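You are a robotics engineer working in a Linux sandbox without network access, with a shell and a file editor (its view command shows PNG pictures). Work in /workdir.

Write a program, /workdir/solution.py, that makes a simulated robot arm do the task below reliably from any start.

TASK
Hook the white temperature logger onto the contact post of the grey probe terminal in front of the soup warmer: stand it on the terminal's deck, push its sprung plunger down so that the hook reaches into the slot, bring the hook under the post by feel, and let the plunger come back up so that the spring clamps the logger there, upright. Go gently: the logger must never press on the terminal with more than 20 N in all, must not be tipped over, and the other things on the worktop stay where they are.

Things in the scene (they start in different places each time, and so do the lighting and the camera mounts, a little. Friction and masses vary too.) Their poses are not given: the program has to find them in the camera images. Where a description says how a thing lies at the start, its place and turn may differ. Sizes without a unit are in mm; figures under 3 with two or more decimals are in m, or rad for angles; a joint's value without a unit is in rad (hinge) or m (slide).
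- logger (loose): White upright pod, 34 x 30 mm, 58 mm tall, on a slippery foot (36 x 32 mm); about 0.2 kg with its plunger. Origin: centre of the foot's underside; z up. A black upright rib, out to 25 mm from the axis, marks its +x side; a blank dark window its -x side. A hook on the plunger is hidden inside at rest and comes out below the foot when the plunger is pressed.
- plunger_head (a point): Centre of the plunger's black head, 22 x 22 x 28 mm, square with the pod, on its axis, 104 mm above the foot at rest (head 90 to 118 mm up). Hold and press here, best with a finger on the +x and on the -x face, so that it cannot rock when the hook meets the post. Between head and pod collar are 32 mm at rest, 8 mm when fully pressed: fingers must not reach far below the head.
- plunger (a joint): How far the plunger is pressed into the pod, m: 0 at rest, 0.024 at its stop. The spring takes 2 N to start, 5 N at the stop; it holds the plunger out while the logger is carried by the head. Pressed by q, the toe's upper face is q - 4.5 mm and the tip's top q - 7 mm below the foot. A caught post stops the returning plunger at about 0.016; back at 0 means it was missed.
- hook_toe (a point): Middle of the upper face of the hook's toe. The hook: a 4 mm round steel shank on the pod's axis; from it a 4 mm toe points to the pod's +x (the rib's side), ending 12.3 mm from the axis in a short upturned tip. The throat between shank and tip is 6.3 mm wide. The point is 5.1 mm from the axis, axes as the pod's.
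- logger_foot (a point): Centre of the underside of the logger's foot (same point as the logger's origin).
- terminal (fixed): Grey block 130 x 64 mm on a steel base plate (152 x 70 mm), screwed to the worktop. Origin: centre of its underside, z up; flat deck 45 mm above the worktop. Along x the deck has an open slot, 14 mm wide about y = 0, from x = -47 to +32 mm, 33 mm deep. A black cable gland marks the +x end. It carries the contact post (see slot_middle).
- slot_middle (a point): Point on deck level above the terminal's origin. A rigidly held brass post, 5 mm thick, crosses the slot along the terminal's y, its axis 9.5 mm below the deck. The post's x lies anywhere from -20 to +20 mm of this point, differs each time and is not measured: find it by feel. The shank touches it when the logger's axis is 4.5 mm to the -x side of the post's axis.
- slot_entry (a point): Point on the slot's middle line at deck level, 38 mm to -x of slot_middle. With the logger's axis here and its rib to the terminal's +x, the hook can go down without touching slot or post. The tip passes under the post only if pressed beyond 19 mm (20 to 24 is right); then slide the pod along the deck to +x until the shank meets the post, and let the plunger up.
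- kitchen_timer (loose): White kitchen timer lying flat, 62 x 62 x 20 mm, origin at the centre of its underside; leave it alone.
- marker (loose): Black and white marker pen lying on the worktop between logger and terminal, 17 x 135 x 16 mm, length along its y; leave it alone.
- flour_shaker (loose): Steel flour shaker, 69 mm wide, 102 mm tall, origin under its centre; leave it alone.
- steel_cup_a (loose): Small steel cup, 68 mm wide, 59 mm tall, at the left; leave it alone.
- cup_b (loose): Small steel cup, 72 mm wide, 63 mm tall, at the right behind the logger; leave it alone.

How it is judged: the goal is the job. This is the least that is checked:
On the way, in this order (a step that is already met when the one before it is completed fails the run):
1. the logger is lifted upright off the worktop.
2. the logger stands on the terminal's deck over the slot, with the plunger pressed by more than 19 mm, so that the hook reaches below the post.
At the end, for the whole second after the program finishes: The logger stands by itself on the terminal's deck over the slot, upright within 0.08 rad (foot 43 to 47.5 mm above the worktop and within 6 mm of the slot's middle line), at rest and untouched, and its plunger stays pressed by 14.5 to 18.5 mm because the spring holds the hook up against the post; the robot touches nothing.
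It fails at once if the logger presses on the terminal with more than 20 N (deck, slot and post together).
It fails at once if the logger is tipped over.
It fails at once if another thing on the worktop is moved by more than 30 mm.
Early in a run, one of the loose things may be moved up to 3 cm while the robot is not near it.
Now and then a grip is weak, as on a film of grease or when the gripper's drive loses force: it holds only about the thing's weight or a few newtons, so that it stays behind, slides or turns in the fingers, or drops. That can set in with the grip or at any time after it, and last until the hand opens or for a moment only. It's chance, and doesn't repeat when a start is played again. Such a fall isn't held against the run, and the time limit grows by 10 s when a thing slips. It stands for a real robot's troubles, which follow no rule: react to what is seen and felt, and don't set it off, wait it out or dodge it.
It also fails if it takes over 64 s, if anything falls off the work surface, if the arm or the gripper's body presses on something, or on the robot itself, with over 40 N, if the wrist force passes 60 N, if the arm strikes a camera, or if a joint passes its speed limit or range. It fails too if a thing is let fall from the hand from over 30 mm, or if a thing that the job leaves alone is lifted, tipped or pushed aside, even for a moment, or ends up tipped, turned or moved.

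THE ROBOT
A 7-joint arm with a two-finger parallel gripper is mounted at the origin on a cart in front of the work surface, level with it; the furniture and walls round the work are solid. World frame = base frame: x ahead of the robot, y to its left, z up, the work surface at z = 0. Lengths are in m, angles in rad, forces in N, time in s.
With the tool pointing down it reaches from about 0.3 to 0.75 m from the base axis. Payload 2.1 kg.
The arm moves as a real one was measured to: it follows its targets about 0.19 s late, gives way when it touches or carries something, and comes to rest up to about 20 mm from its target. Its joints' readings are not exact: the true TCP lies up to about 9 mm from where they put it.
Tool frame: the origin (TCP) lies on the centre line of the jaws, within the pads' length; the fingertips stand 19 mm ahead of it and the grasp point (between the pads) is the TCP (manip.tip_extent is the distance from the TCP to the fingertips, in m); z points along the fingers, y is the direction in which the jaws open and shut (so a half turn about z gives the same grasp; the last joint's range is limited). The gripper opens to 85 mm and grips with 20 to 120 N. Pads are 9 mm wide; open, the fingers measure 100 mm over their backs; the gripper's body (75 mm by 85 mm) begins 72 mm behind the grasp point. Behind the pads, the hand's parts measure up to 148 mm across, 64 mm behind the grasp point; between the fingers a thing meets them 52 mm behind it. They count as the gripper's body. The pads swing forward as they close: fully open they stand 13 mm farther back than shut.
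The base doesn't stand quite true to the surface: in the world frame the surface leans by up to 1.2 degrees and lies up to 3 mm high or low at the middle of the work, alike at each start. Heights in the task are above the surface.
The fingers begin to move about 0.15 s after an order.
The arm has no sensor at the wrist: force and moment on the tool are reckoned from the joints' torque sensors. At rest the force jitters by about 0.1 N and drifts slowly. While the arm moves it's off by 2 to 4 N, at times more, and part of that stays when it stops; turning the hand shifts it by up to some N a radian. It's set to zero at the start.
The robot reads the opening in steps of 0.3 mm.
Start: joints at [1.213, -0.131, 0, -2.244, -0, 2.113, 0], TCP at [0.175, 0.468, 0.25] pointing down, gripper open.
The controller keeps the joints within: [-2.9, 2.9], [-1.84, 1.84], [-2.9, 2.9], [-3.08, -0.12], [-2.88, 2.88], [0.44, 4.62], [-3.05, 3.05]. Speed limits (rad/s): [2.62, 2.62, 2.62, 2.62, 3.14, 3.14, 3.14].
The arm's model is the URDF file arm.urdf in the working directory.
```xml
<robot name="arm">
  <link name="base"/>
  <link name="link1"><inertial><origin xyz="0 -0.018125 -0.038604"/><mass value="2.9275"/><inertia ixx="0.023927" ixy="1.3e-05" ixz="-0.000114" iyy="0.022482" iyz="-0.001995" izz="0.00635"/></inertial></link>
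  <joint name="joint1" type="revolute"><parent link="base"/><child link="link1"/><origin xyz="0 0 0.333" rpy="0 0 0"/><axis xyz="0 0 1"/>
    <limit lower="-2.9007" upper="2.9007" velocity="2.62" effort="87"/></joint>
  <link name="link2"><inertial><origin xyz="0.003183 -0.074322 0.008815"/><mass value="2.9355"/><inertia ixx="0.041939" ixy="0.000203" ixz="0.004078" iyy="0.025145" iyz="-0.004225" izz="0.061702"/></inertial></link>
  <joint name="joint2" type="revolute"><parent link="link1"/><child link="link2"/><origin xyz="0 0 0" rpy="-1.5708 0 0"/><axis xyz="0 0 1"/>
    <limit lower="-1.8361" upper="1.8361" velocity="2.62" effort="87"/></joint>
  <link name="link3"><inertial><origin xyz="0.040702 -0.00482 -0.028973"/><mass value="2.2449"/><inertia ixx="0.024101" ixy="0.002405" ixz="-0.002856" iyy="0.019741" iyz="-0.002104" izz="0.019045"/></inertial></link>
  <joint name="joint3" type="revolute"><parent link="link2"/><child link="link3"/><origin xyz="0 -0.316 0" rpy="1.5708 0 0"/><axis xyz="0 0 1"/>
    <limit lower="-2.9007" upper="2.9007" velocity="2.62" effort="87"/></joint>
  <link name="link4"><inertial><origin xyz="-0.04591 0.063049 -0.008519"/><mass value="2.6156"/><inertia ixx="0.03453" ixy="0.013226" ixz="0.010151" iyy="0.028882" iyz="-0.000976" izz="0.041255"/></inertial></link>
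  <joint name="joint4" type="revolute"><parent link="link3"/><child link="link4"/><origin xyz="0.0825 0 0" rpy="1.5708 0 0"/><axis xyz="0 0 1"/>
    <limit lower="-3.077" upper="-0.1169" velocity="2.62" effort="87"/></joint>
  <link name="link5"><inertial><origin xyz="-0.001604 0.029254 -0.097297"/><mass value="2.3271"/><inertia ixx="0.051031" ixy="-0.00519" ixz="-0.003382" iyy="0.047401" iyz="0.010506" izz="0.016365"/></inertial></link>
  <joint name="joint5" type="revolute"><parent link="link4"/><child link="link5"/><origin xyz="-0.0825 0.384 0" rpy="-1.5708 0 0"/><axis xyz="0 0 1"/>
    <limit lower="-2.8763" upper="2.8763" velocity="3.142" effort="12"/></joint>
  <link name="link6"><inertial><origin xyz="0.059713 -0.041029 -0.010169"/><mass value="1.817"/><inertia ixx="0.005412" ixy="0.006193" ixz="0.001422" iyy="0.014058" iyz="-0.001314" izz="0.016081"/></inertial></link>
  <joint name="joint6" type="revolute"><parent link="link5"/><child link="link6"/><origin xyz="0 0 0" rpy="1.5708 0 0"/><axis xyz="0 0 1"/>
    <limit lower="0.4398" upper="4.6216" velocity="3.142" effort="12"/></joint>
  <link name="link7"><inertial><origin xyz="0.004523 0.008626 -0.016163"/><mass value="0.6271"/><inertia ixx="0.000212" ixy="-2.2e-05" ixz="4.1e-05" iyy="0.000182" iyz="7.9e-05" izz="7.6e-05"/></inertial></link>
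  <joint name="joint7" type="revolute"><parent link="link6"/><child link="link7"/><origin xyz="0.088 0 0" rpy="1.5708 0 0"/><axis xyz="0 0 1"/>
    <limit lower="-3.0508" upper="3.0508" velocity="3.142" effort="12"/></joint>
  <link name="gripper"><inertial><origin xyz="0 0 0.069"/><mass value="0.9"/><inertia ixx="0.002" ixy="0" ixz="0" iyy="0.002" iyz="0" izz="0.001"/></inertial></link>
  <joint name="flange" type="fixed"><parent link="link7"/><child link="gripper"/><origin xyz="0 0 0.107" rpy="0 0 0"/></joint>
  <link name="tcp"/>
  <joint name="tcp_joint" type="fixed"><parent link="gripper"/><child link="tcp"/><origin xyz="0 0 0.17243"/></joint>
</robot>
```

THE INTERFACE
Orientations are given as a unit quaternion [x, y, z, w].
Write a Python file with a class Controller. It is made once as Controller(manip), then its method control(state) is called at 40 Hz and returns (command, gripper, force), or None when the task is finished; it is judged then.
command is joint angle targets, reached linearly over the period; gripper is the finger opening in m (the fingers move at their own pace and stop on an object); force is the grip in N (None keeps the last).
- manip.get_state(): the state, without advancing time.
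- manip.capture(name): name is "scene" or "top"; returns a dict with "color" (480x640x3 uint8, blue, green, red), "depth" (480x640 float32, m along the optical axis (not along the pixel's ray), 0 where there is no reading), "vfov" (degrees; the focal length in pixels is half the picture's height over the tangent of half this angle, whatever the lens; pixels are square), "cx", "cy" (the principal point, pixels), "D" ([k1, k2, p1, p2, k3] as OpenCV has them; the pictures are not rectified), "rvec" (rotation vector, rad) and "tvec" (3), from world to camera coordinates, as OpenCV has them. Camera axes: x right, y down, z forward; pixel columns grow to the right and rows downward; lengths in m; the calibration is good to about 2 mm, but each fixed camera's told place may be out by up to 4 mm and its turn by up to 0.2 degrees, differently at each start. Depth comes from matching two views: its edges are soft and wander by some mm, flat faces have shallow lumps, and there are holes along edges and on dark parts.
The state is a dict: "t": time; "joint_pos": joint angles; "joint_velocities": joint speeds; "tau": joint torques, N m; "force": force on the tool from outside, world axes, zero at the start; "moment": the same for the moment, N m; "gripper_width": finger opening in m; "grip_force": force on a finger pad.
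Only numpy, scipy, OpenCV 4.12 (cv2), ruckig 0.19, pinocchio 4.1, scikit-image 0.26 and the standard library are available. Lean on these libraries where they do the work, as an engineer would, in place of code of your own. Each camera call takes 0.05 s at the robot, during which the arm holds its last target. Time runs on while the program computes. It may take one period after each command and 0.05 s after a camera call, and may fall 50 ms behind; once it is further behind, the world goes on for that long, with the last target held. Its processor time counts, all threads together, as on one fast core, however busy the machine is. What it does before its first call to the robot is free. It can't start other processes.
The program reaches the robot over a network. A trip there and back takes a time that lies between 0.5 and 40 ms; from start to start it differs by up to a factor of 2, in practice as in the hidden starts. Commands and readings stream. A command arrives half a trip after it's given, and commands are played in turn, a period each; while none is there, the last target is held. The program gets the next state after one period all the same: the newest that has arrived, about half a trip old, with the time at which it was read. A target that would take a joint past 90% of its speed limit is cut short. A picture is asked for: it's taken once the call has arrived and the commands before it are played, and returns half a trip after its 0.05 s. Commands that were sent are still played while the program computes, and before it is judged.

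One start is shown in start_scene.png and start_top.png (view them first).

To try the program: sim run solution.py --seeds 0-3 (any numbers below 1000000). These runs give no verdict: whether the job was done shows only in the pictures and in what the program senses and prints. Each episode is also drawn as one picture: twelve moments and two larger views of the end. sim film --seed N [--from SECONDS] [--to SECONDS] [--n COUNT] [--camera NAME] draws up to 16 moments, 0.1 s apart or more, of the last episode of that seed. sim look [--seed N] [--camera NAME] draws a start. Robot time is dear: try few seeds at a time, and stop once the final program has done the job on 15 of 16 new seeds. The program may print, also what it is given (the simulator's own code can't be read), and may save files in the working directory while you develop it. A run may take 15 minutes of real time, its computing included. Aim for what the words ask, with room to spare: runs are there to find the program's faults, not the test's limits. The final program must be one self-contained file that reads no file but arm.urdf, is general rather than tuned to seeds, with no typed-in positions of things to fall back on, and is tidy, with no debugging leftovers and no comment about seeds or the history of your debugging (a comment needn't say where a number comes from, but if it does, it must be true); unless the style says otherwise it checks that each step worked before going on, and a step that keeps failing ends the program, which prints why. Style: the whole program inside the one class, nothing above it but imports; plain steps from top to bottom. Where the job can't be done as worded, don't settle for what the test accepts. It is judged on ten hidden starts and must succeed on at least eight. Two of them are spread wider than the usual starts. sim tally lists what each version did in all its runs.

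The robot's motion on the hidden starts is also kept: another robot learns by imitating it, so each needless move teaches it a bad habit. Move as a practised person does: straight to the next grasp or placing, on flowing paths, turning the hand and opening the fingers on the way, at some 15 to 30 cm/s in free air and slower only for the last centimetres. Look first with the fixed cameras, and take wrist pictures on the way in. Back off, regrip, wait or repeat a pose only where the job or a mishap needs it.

View /workdir/start_scene.png

View /workdir/start_top.png

```bash
cd /workdir; ls -la; sim --help; sim run --help; sim look --help; sim film --help; nproc; python3 -V
```

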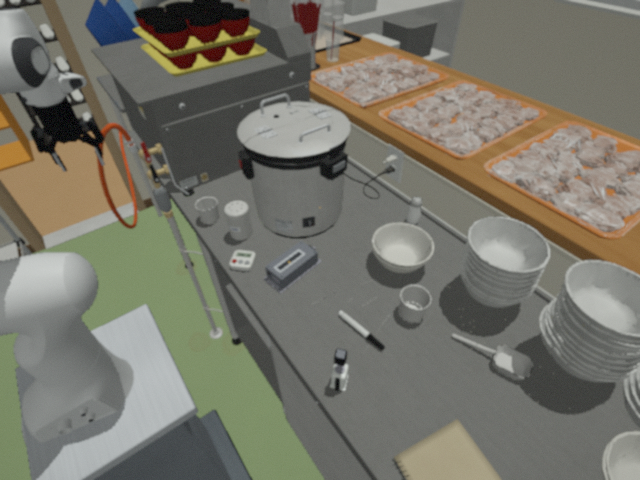

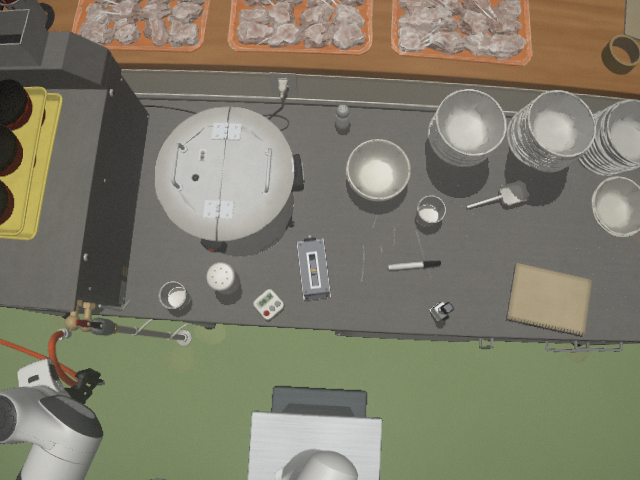

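```text
total 936
drwxr-xr-x  3 agent agent   4096 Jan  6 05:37 .
drwxr-xr-x 23 root  root    4096 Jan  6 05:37 ..
-rw-r--r--  1 agent agent   3549 Jan  1  1970 arm.urdf
drwxr-xr-x  2 agent agent   4096 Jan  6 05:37 pics
-rw-r--r--  1 agent agent 471834 Jan  1  1970 start_scene.png
-rw-r--r--  1 agent agent 465180 Jan  1  1970 start_top.png
usage: sim [-h] {run,look,film,tally} ...

positional arguments:
  {run,look,film,tally}

options:
  -h, --help            show this help message and exit
usage: sim run [-h] [--seeds SEEDS] [--film] program

positional arguments:
  program

options:
  -h, --help     show this help message and exit
  --seeds SEEDS
  --film
usage: sim look [-h] [--seed SEED] [--camera CAMERA]

options:
  -h, --help       show this help message and exit
  --seed SEED
  --camera CAMERA
usage: sim film [-h] [--seed SEED] [--from START] [--to STOP] [--n N]
                [--camera CAMERA]

options:
  -h, --help       show this help message and exit
  --seed SEED
  --from START
  --to STOP
  --n N
  --camera CAMERA
4
Python 3.13.15
```

```bash
cd /workdir; mkdir -p dev data; cat > dev/grab.py <<'E'
import pickle, os, time, numpy as np
class Controller:
    def __init__(s, manip):
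        d={'state':manip.get_state()}
        for k in range(3):
            for n in ('top','scene'): d[n+str(k)]=manip.capture(n)
        print([a for a in dir(manip) if not a.startswith('_')], manip.tip_extent)
        print(d['state']); print({k:v for k,v in d['top0'].items() if k not in('color','depth')});print({k:v for k,v in d['scene0'].items() if k not in('color','depth')})
        fn='data/cap_%d.pkl'%int(time.time()*1e3); print(fn)
        pickle.dump(d,open(fn,'wb'))
    def control(s,state): return None
E
sim run dev/grab.py --seeds 0-3; ls data pics
```

```text
seed 0: ran (1.63 s)
  peaks (forces smoothed over 0.04 s; joint_speed as a share of its limit): {'wrist_N': 0.06, 'joint_speed': 0.0}
  printed:
    ['PlanningError', 'capture', 'get_state', 'tip_extent'] 0.019
    {'t': 0.0, 'joint_pos': array([ 1.21299572e+00, -1.28753191e-01,  8.05555888e-06, -2.24334079e+00,
           -1.00911802e-07,  2.11273788e+00,  8.03333221e-06]), 'joint_velocities': array([-0.00375197, -0.00145149, -0.00308713, -0.00012638,  0.00174521,
            0.00558483,  0.00062937]), 'tau': array([ -0.40789228, -26.57206158,  -0.57583055,  23.32481048,
             0.67995718,   2.4247349 ,  -0.06312876]), 'force': array([0., 0., 0.]), 'moment': array([-0.00303771, -0.0019649 , -0.00456919]), 'grip_force': 0.0, 'gripper_width': 0.085424}
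    {'vfov': 47.01791830509052, 'cx': 324.456470059753, 'cy': 238.04976671463285, 'D': array([-0.15522265,  0.        ,  0.        ,  0.        ,  0.        ]), 'rvec': array([ 2.11358965, -2.11902521,  0.21571846]), 'tvec': array([0.01015956, 0.58629036, 1.28432755])}
    {'vfov': 66.01400227684485, 'cx': 319.82513356276047, 'cy': 240.3295581631237, 'D': array([-0.02465503,  0.        ,  0.        ,  0.        ,  0.        ]), 'rvec': array([ 2.24668679, -0.75962255,  0.26719025]), 'tvec': array([-0.45389294,  0.29451514,  0.76878202])}
    data/cap_1799213876318.pkl
seed 1: ran (1.64 s)
  peaks (forces smoothed over 0.04 s; joint_speed as a share of its limit): {'wrist_N': 0.06, 'joint_speed': 0.0}
  printed:
    ['PlanningError', 'capture', 'get_state', 'tip_extent'] 0.019
    {'t': 0.0, 'joint_pos': array([ 1.21300083e+00, -1.28748507e-01,  9.28096333e-07, -2.24334587e+00,
            1.34282595e-06,  2.11275140e+00, -2.06853416e-06]), 'joint_velocities': array([-3.21033977e-03, -7.59421922e-05,  3.97950733e-03,  3.07788167e-03,
            2.21015473e-03,  2.77333785e-03,  1.69052959e-03]), 'tau': array([ -0.40714539, -26.56650396,  -0.5731588 ,  23.3314262 ,
             0.68490783,   2.42686941,  -0.06321578]), 'force': array([0., 0., 0.]), 'moment': array([ 0.00450893, -0.01031621,  0.00305216]), 'grip_force': 0.0, 'gripper_width': 0.085424}
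    {'vfov': 47.01791830509052, 'cx': 324.456470059753, 'cy': 238.04976671463285, 'D': array([-0.15522265,  0.        ,  0.        ,  0.        ,  0.        ]), 'rvec': array([ 2.11213909, -2.15162649,  0.19604804]), 'tvec': array([-8.02731590e-04,  5.56251821e-01,  1.29504612e+00])}
    {'vfov': 66.01400227684485, 'cx': 319.82513356276047, 'cy': 240.3295581631237, 'D': array([-0.02465503,  0.        ,  0.        ,  0.        ,  0.        ]), 'rvec': array([ 2.24589666, -0.74853329,  0.29362318]), 'tvec': array([-0.47116777,  0.3133078 ,  0.74600798])}
    data/cap_1799213876460.pkl
seed 2: ran (1.62 s)
  peaks (forces smoothed over 0.04 s; joint_speed as a share of its limit): {'wrist_N': 0.06, 'joint_speed': 0.0}
  printed:
    ['PlanningError', 'capture', 'get_state', 'tip_extent'] 0.019
    {'t': 0.0, 'joint_pos': array([ 1.21300771e+00, -1.28748332e-01,  4.21515509e-06, -2.24334126e+00,
           -4.21760012e-06,  2.11275550e+00,  1.33750716e-06]), 'joint_velocities': array([ 0.00226088,  0.00140188,  0.0022001 , -0.00282666,  0.00175292,
            0.00088342,  0.00054559]), 'tau': array([ -0.40799254, -26.57160522,  -0.5814651 ,  23.32474986,
             0.68147975,   2.42511209,  -0.0691402 ]), 'force': array([0., 0., 0.]), 'moment': array([ 0.00113556,  0.00592428, -0.00322658]), 'grip_force': 0.0, 'gripper_width': 0.085424}
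    {'vfov': 47.01791830509052, 'cx': 324.456470059753, 'cy': 238.04976671463285, 'D': array([-0.15522265,  0.        ,  0.        ,  0.        ,  0.        ]), 'rvec': array([ 2.09031249, -2.14332173,  0.20239808]), 'tvec': array([0.01041597, 0.57021246, 1.31395685])}
    {'vfov': 66.01400227684485, 'cx': 319.82513356276047, 'cy': 240.3295581631237, 'D': array([-0.02465503,  0.        ,  0.        ,  0.        ,  0.        ]), 'rvec': array([ 2.26302667, -0.73827402,  0.29131571]), 'tvec': array([-0.46816038,  0.28326828,  0.77512745])}
    data/cap_1799213876301.pkl
seed 3: ran (1.63 s)
  peaks (forces smoothed over 0.04 s; joint_speed as a share of its limit): {'wrist_N': 0.06, 'joint_speed': 0.0}
  printed:
    ['PlanningError', 'capture', 'get_state', 'tip_extent'] 0.019
    {'t': 0.0, 'joint_pos': array([ 1.21300275e+00, -1.28749252e-01, -8.89479953e-07, -2.24334184e+00,
            8.22141840e-06,  2.11274871e+00,  2.94908732e-06]), 'joint_velocities': array([ 3.27480799e-04,  2.13289459e-03, -7.50546234e-04, -1.96427307e-03,
           -4.15632033e-05, -2.29182280e-03,  6.25662532e-05]), 'tau': array([ -0.40235012, -26.56923193,  -0.57856353,  23.31967435,
             0.68133526,   2.42833787,  -0.06205588]), 'force': array([0., 0., 0.]), 'moment': array([-0.00300089, -0.00417177, -0.00637937]), 'grip_force': 0.0, 'gripper_width': 0.085424}
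    {'vfov': 47.01791830509052, 'cx': 324.456470059753, 'cy': 238.04976671463285, 'D': array([-0.15522265,  0.        ,  0.        ,  0.        ,  0.        ]), 'rvec': array([ 2.144279  , -2.10417539,  0.19366145]), 'tvec': array([-0.01294242,  0.56940027,  1.31273062])}
    {'vfov': 66.01400227684485, 'cx': 319.82513356276047, 'cy': 240.3295581631237, 'D': array([-0.02465503,  0.        ,  0.        ,  0.        ,  0.        ]), 'rvec': array([ 2.2665581 , -0.68311223,  0.29460605]), 'tvec': array([-0.46735896,  0.28841065,  0.77171451])}
    data/cap_1799213876315.pkl
4 run
data:
cap_1799213876301.pkl
cap_1799213876315.pkl
cap_1799213876318.pkl
cap_1799213876460.pkl

pics:
```

```bash
cd /workdir; mv data/cap_*318.pkl data/s0.pkl; mv data/cap_*460.pkl data/s1.pkl; mv data/cap_*301.pkl data/s2.pkl; mv data/cap_*315.pkl data/s3.pkl
cat > dev/u.py <<'E'
import pickle, numpy as np, cv2
def K(c):
    f=240/np.tan(np.radians(c['vfov'])/2); return np.array([[f,0,c['cx']],[0,f,c['cy']],[0,0,1]])
def cloud(c):
    u,v=np.meshgrid(np.arange(640.),np.arange(480.))
    n=cv2.undistortPointsIter(np.stack([u,v],-1).reshape(-1,1,2),K(c),c['D'],None,None,(3,30,1e-9)).reshape(480,640,2)
    p=np.dstack([n,np.ones((480,640))])*c['depth'][...,None]
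    R=cv2.Rodrigues(c['rvec'])[0]
    P=(p-c['tvec'])@R; P[c['depth']==0]=np.nan
    return P
def proj(c,P): return cv2.projectPoints(np.array(P,float).reshape(-1,3),c['rvec'],c['tvec'],K(c),c['D'])[0].reshape(-1,2)
def campos(c): return -cv2.Rodrigues(c['rvec'])[0].T@c['tvec']
E
cat > dev/v1.py <<'E'
from u import *
rows=[]
for s in range(4):
    d=pickle.load(open(f'data/s{s}.pkl','rb')); 
    for n,b in (('top',(240,190,500,350)),('scene',(200,230,460,420))):
        c=d[n+'0']; P=cloud(c); print(campos(c))
        z=cv2.applyColorMap(np.clip(np.nan_to_num((P[...,2]+.02)/.15*255),0,255).astype('u1'),cv2.COLORMAP_TURBO)
        im=np.hstack([c['color'][b[1]:b[3],b[0]:b[2]],z[b[1]:b[3],b[0]:b[2]]])
        rows.append(cv2.resize(im,None,fx=3.5,fy=3.5,interpolation=cv2.INTER_NEAREST))
    cv2.imwrite(f'pics/v{s}.png',np.vstack(rows[-2:]))
    print(np.std(d['top0']['color'].astype(float)-d['top1']['color']),np.median(np.abs(d['top0']['depth']-d['top1']['depth'])))
E
python3 dev/v1.py; sim look --seed 1; ls pics 4 run
```

View /workdir/pics/v0.png

View /workdir/pics/v1.png

```text
[0.31766745 0.01147912 1.37560622]
[ 0.18680354 -0.55550945  0.73504928]
2.269282996235217 0.0034444332
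[3.19869978e-01 3.26693487e-05 1.37267782e+00]
[ 0.20218175 -0.53770745  0.73937946]
2.2716107274377384 0.0034675598
[ 0.30482286 -0.00652729  1.39956199]
[ 0.18295161 -0.55741765  0.74568887]
2.3024259539865835 0.003520012
[ 0.32022822 -0.00707938  1.39465036]
[ 0.19191947 -0.54619197  0.74965968]
2.293428945971465 0.0035030842
picture: /workdir/pics/look_1.png
pics:
look_1.png
v0.png
v1.png
v2.png
v3.png
ls: cannot access '4': No such file or directory
ls: cannot access 'run': No such file or directory
```

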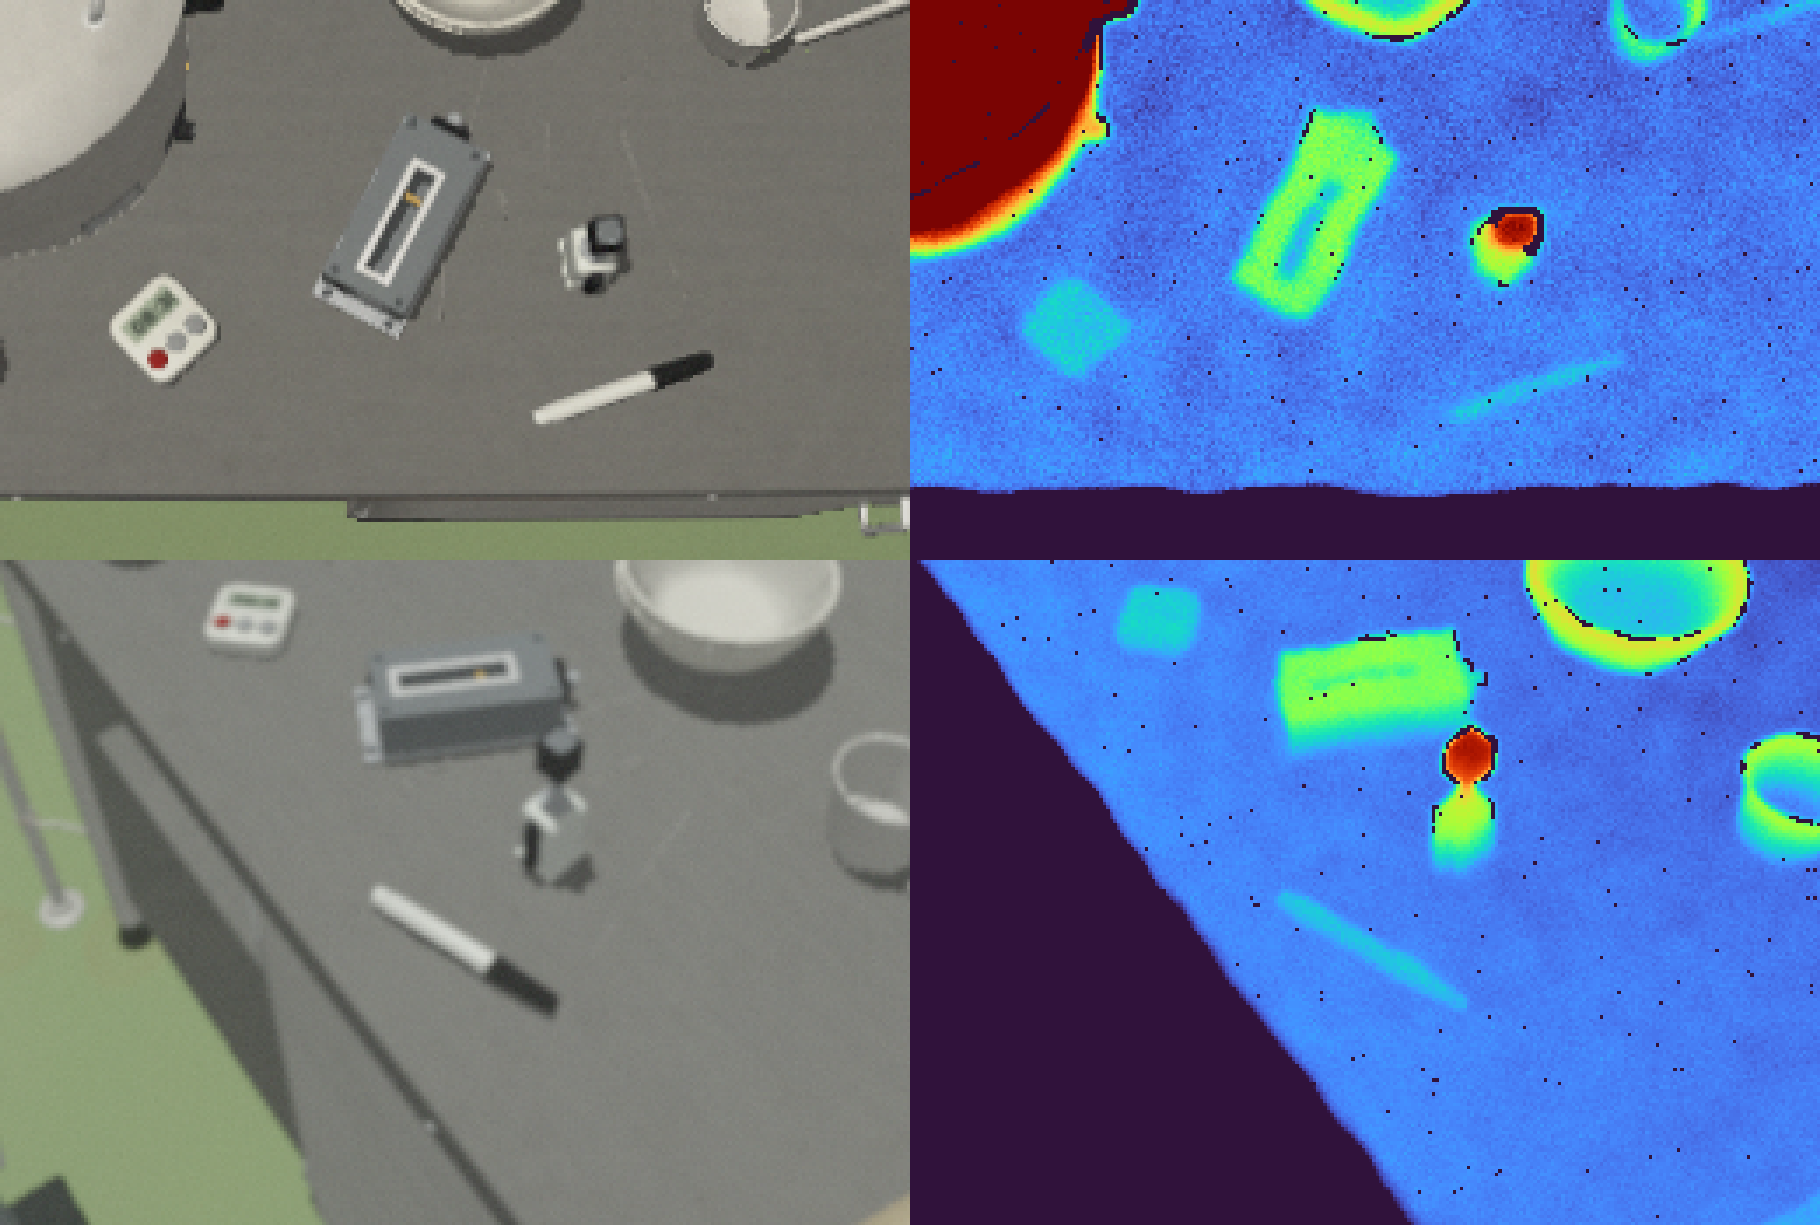

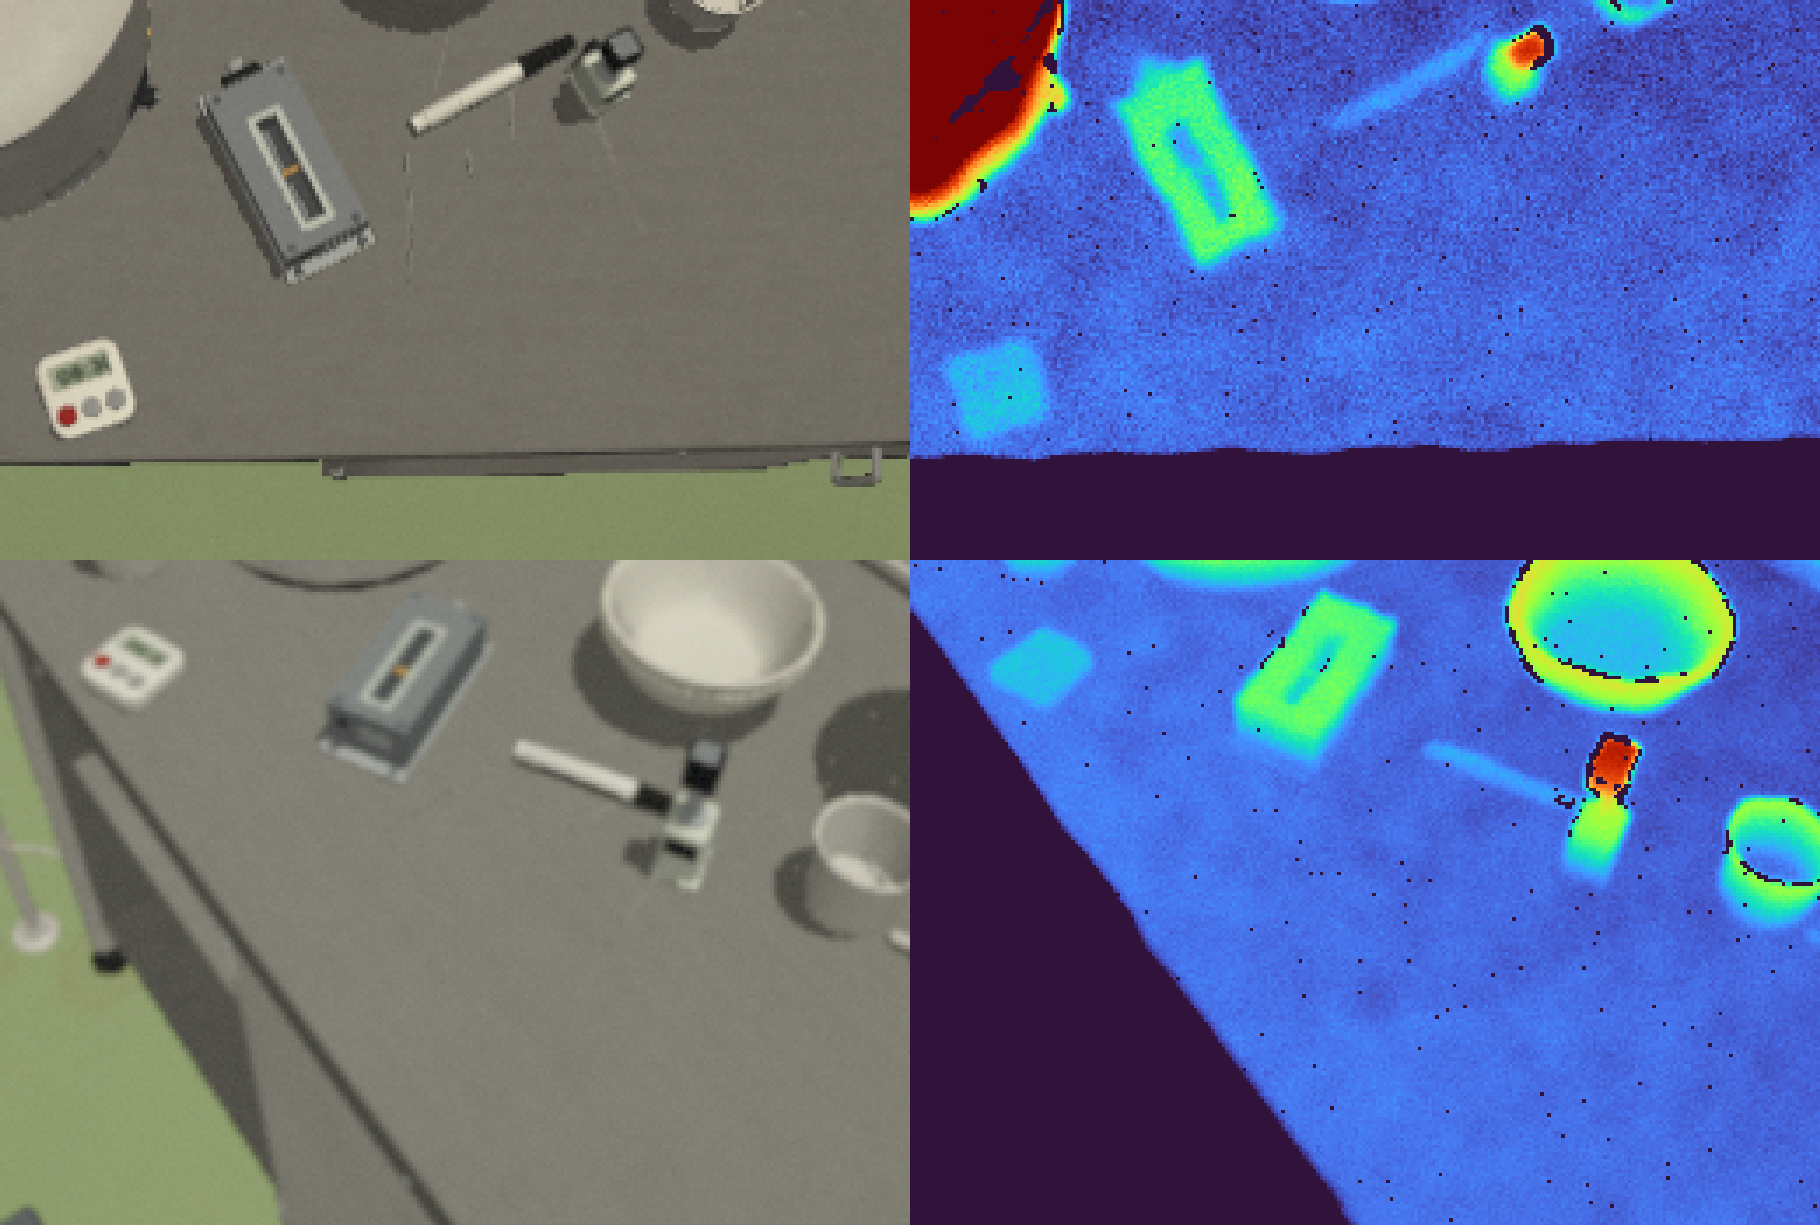

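```bash
cd /workdir; sim film --seed 0 --n 2; sim look --seed 0 --camera foo; sim look --seed 0 --camera top; ls -la pics; sim tally
cat > dev/v2.py <<'E'
from u import *
rows=[]
from scipy import ndimage as ni
for s in range(4):
    d=pickle.load(open(f'data/s{s}.pkl','rb')); 
    P=cloud(d['top0']); m=(P[...,2]>.09)&(P[...,2]<.13)&(P[...,0]>.3)&(P[...,0]<.66)&(P[...,1]<-.05)&(P[...,1]>-.4)
    l,n=ni.label(m); k=np.argmax(np.bincount(l.ravel())[1:])+1; p=P[l==k].mean(0); print(p); p[2]=.06
    row=[]
    for n in('top','scene'):
        c=d[n+'0']; u,v=proj(c,p)[0].astype(int); im=np.mean([d[n+str(k)]['color'] for k in range(3)],0).astype('u1')
        row.append(cv2.resize(im[v-35:v+35,u-22:u+22],None,fx=10,fy=10,interpolation=cv2.INTER_CUBIC))
    rows.append(np.vstack(row))
cv2.imwrite('pics/v.png',np.hstack(rows))
E
python3 dev/v2.py
```

View /workdir/pics/v.png

```text
picture: /workdir/pics/part_0_0.png
picture: /workdir/pics/look_3.png
total 7224
drwxr-xr-x 2 agent agent    4096 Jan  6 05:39 .
drwxr-xr-x 5 agent agent    4096 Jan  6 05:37 ..
-rw-r--r-- 1 agent agent  464518 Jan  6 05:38 look_1.png
-rw-r--r-- 1 agent agent  463330 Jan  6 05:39 look_3.png
-rw-r--r-- 1 agent agent  294577 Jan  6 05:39 part_0_0.png
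-rw-r--r-- 1 agent agent 1520730 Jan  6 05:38 v0.png
-rw-r--r-- 1 agent agent 1558115 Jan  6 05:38 v1.png
-rw-r--r-- 1 agent agent 1532307 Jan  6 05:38 v2.png
-rw-r--r-- 1 agent agent 1538383 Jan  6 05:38 v3.png
version 1, dev/grab.py: 4 runs, on seeds 0-3; peak wrist force 0 N, highest fall 0 mm, largest shift of a thing to be left alone 0 mm
The program as it stands hasn't run.
[ 0.53366016 -0.19606972  0.11352998]
[ 0.62507807 -0.22973907  0.10494388]
[ 0.62572939 -0.32338376  0.10576885]
[ 0.4831004  -0.3004566   0.11229153]
refused: cameras: scene, top
```

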